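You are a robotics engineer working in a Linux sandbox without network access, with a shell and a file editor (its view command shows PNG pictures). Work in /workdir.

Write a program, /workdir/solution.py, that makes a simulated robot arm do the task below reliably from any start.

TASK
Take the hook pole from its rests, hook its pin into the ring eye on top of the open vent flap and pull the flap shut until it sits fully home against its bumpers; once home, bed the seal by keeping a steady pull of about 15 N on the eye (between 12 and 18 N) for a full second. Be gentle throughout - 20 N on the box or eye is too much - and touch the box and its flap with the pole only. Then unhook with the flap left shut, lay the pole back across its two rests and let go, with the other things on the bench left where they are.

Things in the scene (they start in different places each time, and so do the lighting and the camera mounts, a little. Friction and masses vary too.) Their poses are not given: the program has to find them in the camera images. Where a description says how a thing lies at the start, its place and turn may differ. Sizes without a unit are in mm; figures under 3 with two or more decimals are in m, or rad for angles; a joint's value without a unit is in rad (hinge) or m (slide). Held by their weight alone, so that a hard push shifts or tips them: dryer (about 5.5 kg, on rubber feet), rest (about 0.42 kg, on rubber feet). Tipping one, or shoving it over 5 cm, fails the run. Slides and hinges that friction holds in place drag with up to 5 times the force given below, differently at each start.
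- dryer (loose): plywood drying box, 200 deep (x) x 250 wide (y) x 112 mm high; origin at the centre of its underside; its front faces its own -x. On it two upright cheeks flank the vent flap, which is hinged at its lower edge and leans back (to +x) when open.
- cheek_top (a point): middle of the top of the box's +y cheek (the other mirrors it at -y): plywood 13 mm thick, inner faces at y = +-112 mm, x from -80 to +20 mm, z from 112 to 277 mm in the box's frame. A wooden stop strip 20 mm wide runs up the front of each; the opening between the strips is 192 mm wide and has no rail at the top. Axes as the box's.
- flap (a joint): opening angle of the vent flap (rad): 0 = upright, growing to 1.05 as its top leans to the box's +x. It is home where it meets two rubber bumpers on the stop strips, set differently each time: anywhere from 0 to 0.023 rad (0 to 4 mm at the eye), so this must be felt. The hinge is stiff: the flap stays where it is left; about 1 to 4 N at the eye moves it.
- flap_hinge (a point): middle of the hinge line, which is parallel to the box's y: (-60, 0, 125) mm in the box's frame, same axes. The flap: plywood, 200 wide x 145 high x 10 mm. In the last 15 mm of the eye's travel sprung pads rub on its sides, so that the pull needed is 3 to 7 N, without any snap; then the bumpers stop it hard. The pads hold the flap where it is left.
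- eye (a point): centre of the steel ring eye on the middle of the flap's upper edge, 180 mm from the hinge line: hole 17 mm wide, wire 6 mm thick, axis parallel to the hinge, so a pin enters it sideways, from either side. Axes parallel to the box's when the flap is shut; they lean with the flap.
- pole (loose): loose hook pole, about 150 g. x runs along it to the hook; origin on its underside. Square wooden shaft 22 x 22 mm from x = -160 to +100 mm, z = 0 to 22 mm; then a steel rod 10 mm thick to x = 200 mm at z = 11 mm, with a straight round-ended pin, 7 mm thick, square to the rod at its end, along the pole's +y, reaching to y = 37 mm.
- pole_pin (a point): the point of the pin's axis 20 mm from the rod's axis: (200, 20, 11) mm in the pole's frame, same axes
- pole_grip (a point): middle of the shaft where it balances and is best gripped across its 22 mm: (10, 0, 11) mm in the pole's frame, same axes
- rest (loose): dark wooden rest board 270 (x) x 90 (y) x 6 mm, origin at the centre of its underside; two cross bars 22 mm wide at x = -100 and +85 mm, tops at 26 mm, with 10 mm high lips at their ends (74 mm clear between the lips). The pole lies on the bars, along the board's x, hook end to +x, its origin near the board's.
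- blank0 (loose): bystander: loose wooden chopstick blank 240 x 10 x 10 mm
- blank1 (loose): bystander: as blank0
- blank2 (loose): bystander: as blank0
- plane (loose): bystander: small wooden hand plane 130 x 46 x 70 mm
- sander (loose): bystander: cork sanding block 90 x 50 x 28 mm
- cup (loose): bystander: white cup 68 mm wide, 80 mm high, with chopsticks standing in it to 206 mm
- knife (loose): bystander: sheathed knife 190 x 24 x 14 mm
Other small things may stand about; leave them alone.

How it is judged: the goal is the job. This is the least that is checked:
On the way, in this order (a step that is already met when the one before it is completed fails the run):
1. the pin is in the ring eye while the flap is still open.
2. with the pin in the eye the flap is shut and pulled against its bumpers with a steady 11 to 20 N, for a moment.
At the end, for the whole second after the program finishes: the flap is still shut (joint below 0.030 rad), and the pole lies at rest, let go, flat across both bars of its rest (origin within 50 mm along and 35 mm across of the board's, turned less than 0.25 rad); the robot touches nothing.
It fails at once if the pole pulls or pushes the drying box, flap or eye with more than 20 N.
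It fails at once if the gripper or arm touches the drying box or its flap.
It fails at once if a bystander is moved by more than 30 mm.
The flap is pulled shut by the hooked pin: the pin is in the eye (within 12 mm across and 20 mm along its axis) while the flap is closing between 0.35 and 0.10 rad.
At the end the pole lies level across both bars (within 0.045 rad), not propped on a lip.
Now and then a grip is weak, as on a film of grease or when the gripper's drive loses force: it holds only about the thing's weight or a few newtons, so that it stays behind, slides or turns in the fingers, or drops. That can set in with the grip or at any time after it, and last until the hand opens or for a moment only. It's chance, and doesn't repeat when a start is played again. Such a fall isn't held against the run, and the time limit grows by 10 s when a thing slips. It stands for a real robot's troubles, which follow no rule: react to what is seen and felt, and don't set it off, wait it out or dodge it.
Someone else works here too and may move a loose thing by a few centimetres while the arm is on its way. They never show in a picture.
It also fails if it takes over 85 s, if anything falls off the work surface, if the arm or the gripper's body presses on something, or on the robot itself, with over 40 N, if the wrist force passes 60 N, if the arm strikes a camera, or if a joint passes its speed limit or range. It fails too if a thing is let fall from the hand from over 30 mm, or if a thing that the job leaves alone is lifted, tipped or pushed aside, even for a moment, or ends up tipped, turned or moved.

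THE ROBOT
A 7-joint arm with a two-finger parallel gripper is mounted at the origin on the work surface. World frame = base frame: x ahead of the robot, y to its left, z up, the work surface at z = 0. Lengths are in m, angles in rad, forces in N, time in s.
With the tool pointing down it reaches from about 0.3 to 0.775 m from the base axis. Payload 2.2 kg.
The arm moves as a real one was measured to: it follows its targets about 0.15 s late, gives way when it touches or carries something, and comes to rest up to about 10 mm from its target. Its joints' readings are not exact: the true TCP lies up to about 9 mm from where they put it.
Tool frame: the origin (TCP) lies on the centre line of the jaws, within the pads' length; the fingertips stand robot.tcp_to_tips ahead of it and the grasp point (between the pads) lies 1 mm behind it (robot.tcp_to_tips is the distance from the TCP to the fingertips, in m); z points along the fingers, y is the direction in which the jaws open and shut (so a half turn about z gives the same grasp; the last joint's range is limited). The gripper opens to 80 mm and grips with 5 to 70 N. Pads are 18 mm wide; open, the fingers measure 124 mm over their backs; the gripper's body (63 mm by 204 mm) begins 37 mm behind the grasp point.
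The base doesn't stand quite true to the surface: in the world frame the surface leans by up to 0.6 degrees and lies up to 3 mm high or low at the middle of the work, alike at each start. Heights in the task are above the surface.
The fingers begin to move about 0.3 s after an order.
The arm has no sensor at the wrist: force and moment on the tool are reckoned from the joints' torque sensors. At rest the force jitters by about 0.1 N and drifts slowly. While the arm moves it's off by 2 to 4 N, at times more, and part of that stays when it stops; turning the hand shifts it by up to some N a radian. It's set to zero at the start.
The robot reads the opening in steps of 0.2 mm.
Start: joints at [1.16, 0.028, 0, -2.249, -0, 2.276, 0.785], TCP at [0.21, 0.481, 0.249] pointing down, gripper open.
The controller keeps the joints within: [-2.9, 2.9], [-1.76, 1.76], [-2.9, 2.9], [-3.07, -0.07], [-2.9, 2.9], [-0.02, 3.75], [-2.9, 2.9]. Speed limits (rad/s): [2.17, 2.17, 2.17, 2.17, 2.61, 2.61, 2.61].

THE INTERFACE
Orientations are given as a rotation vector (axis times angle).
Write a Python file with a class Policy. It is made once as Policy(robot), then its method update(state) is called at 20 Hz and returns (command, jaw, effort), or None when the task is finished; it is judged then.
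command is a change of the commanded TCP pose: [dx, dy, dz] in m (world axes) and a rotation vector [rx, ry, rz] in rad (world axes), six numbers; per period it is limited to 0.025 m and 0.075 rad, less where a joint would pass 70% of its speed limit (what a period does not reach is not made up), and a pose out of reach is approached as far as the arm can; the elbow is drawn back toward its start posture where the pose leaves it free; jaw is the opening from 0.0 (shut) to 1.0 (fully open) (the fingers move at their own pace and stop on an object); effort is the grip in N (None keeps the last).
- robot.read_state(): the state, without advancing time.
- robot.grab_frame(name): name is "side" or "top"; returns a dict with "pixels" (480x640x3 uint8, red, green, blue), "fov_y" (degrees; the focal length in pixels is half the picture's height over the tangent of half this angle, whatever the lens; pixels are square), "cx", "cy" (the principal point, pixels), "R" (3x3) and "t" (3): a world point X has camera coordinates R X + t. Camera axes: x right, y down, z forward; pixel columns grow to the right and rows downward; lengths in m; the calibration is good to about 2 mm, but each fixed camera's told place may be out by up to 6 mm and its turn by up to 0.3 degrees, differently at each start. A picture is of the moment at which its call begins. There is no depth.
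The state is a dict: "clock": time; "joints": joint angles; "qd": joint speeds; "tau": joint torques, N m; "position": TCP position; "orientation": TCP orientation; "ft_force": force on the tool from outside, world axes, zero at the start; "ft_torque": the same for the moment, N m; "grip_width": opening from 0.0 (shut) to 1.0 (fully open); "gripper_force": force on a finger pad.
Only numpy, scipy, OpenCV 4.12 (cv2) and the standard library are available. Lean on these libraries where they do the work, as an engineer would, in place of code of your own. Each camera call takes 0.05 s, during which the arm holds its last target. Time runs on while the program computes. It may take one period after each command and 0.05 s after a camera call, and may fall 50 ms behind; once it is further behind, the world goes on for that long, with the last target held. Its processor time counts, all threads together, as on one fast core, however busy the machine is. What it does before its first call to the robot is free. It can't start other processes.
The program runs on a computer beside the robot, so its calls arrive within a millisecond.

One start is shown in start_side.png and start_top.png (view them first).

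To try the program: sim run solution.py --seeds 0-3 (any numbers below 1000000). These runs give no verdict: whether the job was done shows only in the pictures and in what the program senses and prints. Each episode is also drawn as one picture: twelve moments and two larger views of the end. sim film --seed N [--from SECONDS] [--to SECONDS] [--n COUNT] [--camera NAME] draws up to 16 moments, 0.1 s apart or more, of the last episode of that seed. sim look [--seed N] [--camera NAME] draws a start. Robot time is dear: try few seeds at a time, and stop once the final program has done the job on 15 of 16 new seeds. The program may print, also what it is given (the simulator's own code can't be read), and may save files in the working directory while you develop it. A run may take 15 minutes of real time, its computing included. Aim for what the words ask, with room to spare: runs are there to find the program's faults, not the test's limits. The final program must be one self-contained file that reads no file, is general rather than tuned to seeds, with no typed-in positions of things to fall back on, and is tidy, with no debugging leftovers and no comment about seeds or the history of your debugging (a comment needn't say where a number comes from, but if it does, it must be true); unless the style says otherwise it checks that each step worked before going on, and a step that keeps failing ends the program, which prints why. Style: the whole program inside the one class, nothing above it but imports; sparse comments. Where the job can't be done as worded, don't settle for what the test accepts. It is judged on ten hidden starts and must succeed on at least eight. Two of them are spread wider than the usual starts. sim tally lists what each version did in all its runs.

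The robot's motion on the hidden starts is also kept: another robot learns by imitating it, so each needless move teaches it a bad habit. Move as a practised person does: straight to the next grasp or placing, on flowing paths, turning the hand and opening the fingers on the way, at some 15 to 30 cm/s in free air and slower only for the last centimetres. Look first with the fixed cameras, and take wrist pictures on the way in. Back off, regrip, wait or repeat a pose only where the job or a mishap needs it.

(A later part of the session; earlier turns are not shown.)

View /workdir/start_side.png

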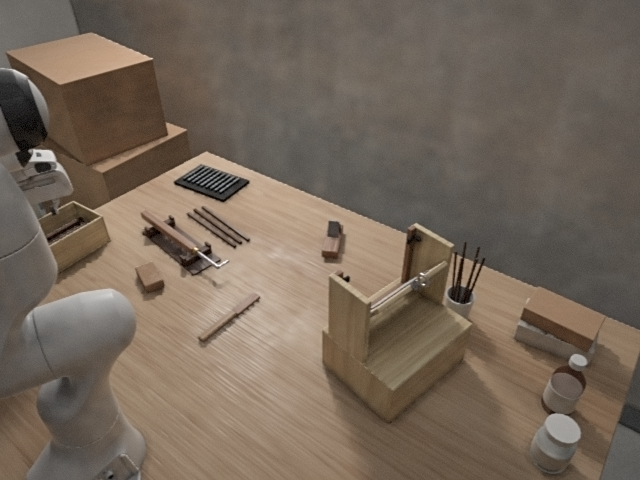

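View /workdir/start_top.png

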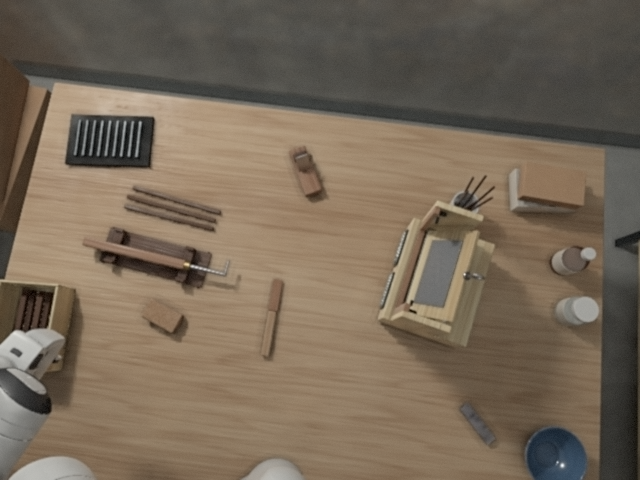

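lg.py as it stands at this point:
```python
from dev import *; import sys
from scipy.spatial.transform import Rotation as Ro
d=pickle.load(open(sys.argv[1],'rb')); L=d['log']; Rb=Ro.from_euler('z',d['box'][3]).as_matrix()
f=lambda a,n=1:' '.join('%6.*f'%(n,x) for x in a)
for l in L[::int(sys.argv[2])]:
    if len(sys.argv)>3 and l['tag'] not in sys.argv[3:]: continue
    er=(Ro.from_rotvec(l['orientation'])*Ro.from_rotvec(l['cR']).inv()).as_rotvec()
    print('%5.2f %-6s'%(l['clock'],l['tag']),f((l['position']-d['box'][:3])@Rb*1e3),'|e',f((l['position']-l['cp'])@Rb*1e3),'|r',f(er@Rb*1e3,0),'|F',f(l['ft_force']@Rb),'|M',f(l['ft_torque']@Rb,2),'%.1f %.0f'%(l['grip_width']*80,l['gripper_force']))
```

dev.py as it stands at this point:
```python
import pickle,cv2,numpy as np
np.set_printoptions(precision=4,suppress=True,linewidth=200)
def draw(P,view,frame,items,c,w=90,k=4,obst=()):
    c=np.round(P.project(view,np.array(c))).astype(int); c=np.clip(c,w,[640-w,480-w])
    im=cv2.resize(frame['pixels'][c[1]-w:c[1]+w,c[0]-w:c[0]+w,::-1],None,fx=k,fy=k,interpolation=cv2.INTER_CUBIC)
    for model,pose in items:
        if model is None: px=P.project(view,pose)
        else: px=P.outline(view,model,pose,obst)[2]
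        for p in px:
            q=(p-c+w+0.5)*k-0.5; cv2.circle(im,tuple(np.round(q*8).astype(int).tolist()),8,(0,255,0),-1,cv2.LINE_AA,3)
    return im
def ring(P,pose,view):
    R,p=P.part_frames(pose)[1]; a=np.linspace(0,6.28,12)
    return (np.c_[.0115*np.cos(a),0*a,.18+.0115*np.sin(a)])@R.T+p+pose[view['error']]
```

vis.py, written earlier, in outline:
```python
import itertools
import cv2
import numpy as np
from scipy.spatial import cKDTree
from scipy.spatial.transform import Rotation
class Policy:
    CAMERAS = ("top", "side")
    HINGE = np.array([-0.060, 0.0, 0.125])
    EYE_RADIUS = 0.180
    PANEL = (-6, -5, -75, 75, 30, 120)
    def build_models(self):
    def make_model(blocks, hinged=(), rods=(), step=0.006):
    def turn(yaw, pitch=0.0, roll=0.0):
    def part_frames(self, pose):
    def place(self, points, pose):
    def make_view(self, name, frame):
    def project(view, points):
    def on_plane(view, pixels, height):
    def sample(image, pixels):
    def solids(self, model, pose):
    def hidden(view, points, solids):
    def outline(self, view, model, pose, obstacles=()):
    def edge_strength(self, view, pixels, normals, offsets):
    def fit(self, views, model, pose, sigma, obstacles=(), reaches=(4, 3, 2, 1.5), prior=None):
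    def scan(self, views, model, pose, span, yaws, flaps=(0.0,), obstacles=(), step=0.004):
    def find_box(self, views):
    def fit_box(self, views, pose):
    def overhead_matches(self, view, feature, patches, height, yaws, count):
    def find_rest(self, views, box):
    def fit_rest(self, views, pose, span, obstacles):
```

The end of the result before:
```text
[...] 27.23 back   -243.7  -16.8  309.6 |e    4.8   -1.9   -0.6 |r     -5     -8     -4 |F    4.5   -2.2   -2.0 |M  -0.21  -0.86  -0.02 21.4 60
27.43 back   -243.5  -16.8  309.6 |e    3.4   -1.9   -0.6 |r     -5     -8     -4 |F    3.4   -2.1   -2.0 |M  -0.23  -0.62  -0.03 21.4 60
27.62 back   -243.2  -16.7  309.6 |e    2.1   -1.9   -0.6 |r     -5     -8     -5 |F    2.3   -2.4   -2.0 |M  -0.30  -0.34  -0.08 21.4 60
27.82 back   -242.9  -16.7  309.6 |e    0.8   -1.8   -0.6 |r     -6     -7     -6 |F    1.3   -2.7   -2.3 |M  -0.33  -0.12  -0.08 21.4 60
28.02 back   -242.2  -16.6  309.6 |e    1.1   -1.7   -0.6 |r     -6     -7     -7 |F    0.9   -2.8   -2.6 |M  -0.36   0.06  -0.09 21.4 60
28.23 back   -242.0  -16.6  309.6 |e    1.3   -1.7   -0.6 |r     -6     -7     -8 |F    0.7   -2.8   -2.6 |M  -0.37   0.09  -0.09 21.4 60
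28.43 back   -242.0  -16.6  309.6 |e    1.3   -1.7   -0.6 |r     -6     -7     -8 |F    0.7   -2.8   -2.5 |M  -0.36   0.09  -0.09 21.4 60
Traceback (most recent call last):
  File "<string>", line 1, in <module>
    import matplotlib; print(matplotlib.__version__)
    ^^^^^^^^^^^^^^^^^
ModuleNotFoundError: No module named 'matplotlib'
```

```bash
cd /workdir; python3 lg.py data/e_6194.pkl 4 down grip carry | head -22; python3 lg.py data/e_6194.pkl 20 insert pull creep hold back;  cat > t6.py <<'E'
from dev import *
from vis import Policy
P=Policy(); P.build_models()
d=pickle.load(open('data/e_6194.pkl','rb')); r=[]
for k in (1,2,3):
    f=d['frames'][k]; r.append(np.vstack([draw(P,P.make_view(n,f[n]),f[n],[(P.pole_model,d['pole']),(P.rest_model,d['rest'])],d['pole'][:3],w=80,k=3) for n in P.CAMERAS]))
d=pickle.load(open('data/e_4700.pkl','rb'))
f=d['frames'][2];r.append(np.vstack([draw(P,P.make_view(n,f[n]),f[n],[],d['pole'][:3],w=80,k=3) for n in P.CAMERAS]))
f=d['frames'][4]; q=f['fit']
a=np.hstack([draw(P,P.make_view(n,f[n]),f[n],[(P.pole_model,q),(P.box_model,d['box'])],q[:3]+P.turn(*q[3:6])@[.1,0,0],w=80,k=6,obst=f['ob']) for n in P.CAMERAS])
cv2.imwrite('pics/z.png',np.vstack([np.hstack(r),a]))
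E
python3 t6.py
```

View /workdir/pics/z.png

```text
 3.35 down   -417.6  166.7   67.4 |e   -1.7   -0.8    0.3 |r     21      6     -8 |F   -2.2    1.5    0.2 |M   0.39   0.37   0.12 64.0 0
 3.65 down   -417.6  166.7   67.0 |e   -1.7   -0.9   10.6 |r     20      7     -6 |F   -2.4    1.8    0.5 |M   0.41   0.36   0.11 64.0 0
 3.85 down   -417.6  163.5   59.3 |e   -1.7   -4.1   17.0 |r      8      7     -6 |F   -2.7    2.4    0.1 |M   0.40   0.37   0.10 64.0 0
 4.05 down   -417.3  160.2   44.9 |e   -1.3   -7.4    7.2 |r    -11      6     -4 |F   -2.4    1.8    0.1 |M   0.47   0.39   0.10 64.0 0
 4.25 down   -417.0  161.5   39.0 |e   -1.1   -6.1    1.3 |r    -14      5     -2 |F   -2.1    2.1   -0.4 |M   0.46   0.37   0.08 64.0 0
 4.45 down   -417.0  163.1   40.0 |e   -1.2   -5.2    2.7 |r    -12      7     -1 |F   -2.4    1.6   -0.4 |M   0.39   0.36   0.11 64.0 0
 4.65 down   -416.8  163.2   40.0 |e   -1.7   -7.7    4.0 |r    -19     10     -0 |F   -2.3    1.4   -0.5 |M   0.39   0.36   0.11 64.0 0
 4.85 down   -416.2  164.8   40.1 |e   -1.4   -8.3    5.6 |r    -21     11      3 |F   -2.2    1.8    0.1 |M   0.42   0.36   0.10 64.0 0
 5.05 down   -415.9  166.7   38.2 |e   -1.2   -7.3    4.5 |r    -19     10      4 |F   -2.0    1.5    0.3 |M   0.44   0.36   0.09 64.0 0
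 5.25 grip   -415.9  167.8   37.0 |e   -1.1   -6.2    3.2 |r    -17      8      4 |F   -2.2    1.8    0.7 |M   0.49   0.40   0.10 64.0 0
 5.45 grip   -415.8  168.3   37.2 |e   -1.1   -5.7    3.4 |r    -16      7      3 |F   -2.1    1.7    0.9 |M   0.47   0.40   0.10 64.0 0
 5.65 grip   -415.8  168.3   37.1 |e   -1.0   -5.7    3.3 |r    -16      7      3 |F   -2.2    1.6    0.9 |M   0.47   0.40   0.10 57.8 0
 5.85 grip   -415.8  168.4   37.1 |e   -1.0   -5.7    3.3 |r    -16      7      3 |F   -2.1    1.6    1.0 |M   0.47   0.40   0.09 38.4 0
 6.05 grip   -415.5  168.5   37.1 |e   -0.7   -5.6    3.3 |r    -15      7      3 |F   -2.2    1.5    1.2 |M   0.43   0.38   0.11 21.2 60
 6.25 grip   -415.5  168.5   37.0 |e   -0.8   -5.6    3.2 |r    -15      7      3 |F   -2.1    1.6    1.1 |M   0.49   0.35   0.10 21.7 14
 6.45 carry  -415.6  168.5   37.0 |e   -0.8   -5.5    2.3 |r    -15      6      1 |F   -2.2    1.2    1.4 |M   0.42   0.36   0.09 21.9 5
 6.75 carry  -415.6  168.9   37.2 |e   -1.1   -4.9  -16.9 |r    -18     -2    -14 |F   -2.3    0.9    0.3 |M   0.39   0.42   0.08 21.9 5
 6.95 carry  -415.5  175.8   47.2 |e   -2.9    4.1  -47.5 |r     -7    -19    -46 |F   -2.2    1.4   -1.2 |M   0.36   0.46   0.00 21.9 5
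 7.15 carry  -413.3  184.5   87.9 |e   -6.5   19.1  -60.8 |r      9    -31    -74 |F   -1.5    2.4   -0.5 |M   0.41   0.33   0.04 7.1 0
 7.35 carry  -406.0  180.5  147.5 |e  -11.3   28.1  -61.3 |r      5    -37    -95 |F   -1.1    2.0    0.4 |M   0.35   0.30   0.00 0.5 0
 7.55 carry  -392.4  167.0  209.7 |e  -17.5   35.0  -57.7 |r     -1    -43   -110 |F   -1.8    2.4    0.1 |M   0.31   0.30   0.02 0.5 0
 7.75 carry  -369.8  145.5  269.9 |e  -22.2   40.7  -48.9 |r     -7    -54   -118 |F   -0.6    3.5    1.4 |M   0.36   0.25  -0.12 0.5 0
14.25 insert -104.3  -39.7  347.7 |e   -0.8   -7.0   -1.7 |r      4    -27      1 |F   -2.5    4.7    0.3 |M   0.03  -0.24  -0.33 0.5 0
15.25 insert -103.2  -21.8  347.5 |e    0.2   -1.1   -1.9 |r      6    -24     17 |F   -3.0    4.3   -0.6 |M  -0.00  -0.30  -0.30 0.5 0
16.35 pull   -108.5  -17.8  347.5 |e    5.2    2.8   -1.4 |r      4     11     16 |F   -2.4    3.6   -0.4 |M   0.00  -0.30  -0.27 0.5 0
17.35 pull   -139.0  -16.6  343.5 |e    7.8    4.1   -0.9 |r    -13     68     11 |F   -2.4    4.7   -0.6 |M   0.06  -0.21  -0.34 0.5 0
18.35 pull   -179.5  -16.9  331.8 |e    7.3    3.8   -0.1 |r    -20     66      8 |F   -2.2    4.5    0.8 |M   0.13   0.11  -0.30 0.5 0
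19.35 pull   -212.1  -17.7  316.1 |e    4.1    3.0   -1.1 |r    -24     51      4 |F   -1.9    5.1    0.2 |M   0.19   0.26  -0.35 0.5 0
20.35 pull   -222.6  -18.2  309.9 |e    0.1    2.4   -3.3 |r    -23     30      1 |F   -2.1    3.9   -0.1 |M   0.16   0.30  -0.26 0.5 0
21.45 creep  -228.5  -17.5  309.9 |e    1.1    3.2   -3.4 |r    -22     27      3 |F   -1.9    4.0   -0.0 |M   0.17   0.31  -0.26 0.5 0
22.45 creep  -236.5  -17.0  309.8 |e    1.0    3.7   -3.5 |r    -20     26      3 |F   -2.3    4.2    0.2 |M   0.18   0.35  -0.26 0.5 0
23.45 creep  -244.5  -16.6  309.7 |e    1.1    4.0   -3.5 |r    -18     25      4 |F   -3.1    5.0    0.9 |M   0.22   0.43  -0.30 0.5 0
24.45 creep  -252.5  -16.2  309.6 |e    1.1    4.4   -3.6 |r    -16     24      4 |F   -3.4    4.8    0.6 |M   0.21   0.42  -0.28 0.5 0
25.45 creep  -260.4  -15.8  309.5 |e    1.1    4.8   -3.7 |r    -13     23      5 |F   -3.3    5.4    0.7 |M   0.23   0.44  -0.33 0.5 0
26.45 creep  -268.4  -15.4  309.4 |e    1.2    5.3   -3.8 |r    -11     22      6 |F   -3.1    5.3    0.2 |M   0.21   0.38  -0.33 0.5 0
27.45 creep  -276.3  -15.0  309.3 |e    1.3    5.7   -3.9 |r     -8     22      6 |F   -2.8    5.1   -0.5 |M   0.19   0.34  -0.31 0.5 0
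28.45 creep  -284.2  -14.6  309.2 |e    1.4    6.1   -4.0 |r     -5     21      7 |F   -2.5    5.2   -0.1 |M   0.19   0.33  -0.33 0.5 0
29.45 creep  -292.1  -14.2  309.1 |e    1.5    6.5   -4.1 |r     -2     20      8 |F   -2.9    5.5   -0.5 |M   0.20   0.34  -0.35 0.5 0
30.45 creep  -300.0  -13.7  309.0 |e    1.5    7.0   -4.2 |r      1     20      8 |F   -3.5    5.8   -0.3 |M   0.20   0.38  -0.36 0.5 0
31.45 hold   -303.2  -13.6  309.0 |e   -0.4    7.1   -4.2 |r      2     20      8 |F   -3.6    5.7   -0.2 |M   0.20   0.38  -0.35 0.5 0
32.55 back   -302.1  -13.9  309.1 |e   -2.1    6.8   -4.2 |r      2     20      7 |F   -4.0    5.3   -0.1 |M   0.20   0.41  -0.30 0.5 0
33.55 back   -295.0  -15.9  309.3 |e   -3.1    4.8   -3.9 |r      2     18     -4 |F   -4.6    4.6    0.3 |M   0.17   0.46  -0.23 0.5 0
34.55 back   -288.6  -17.9  309.5 |e   -4.6    2.8   -3.8 |r      2     17    -14 |F   -4.2    4.2    0.5 |M   0.17   0.47  -0.21 0.5 0
```

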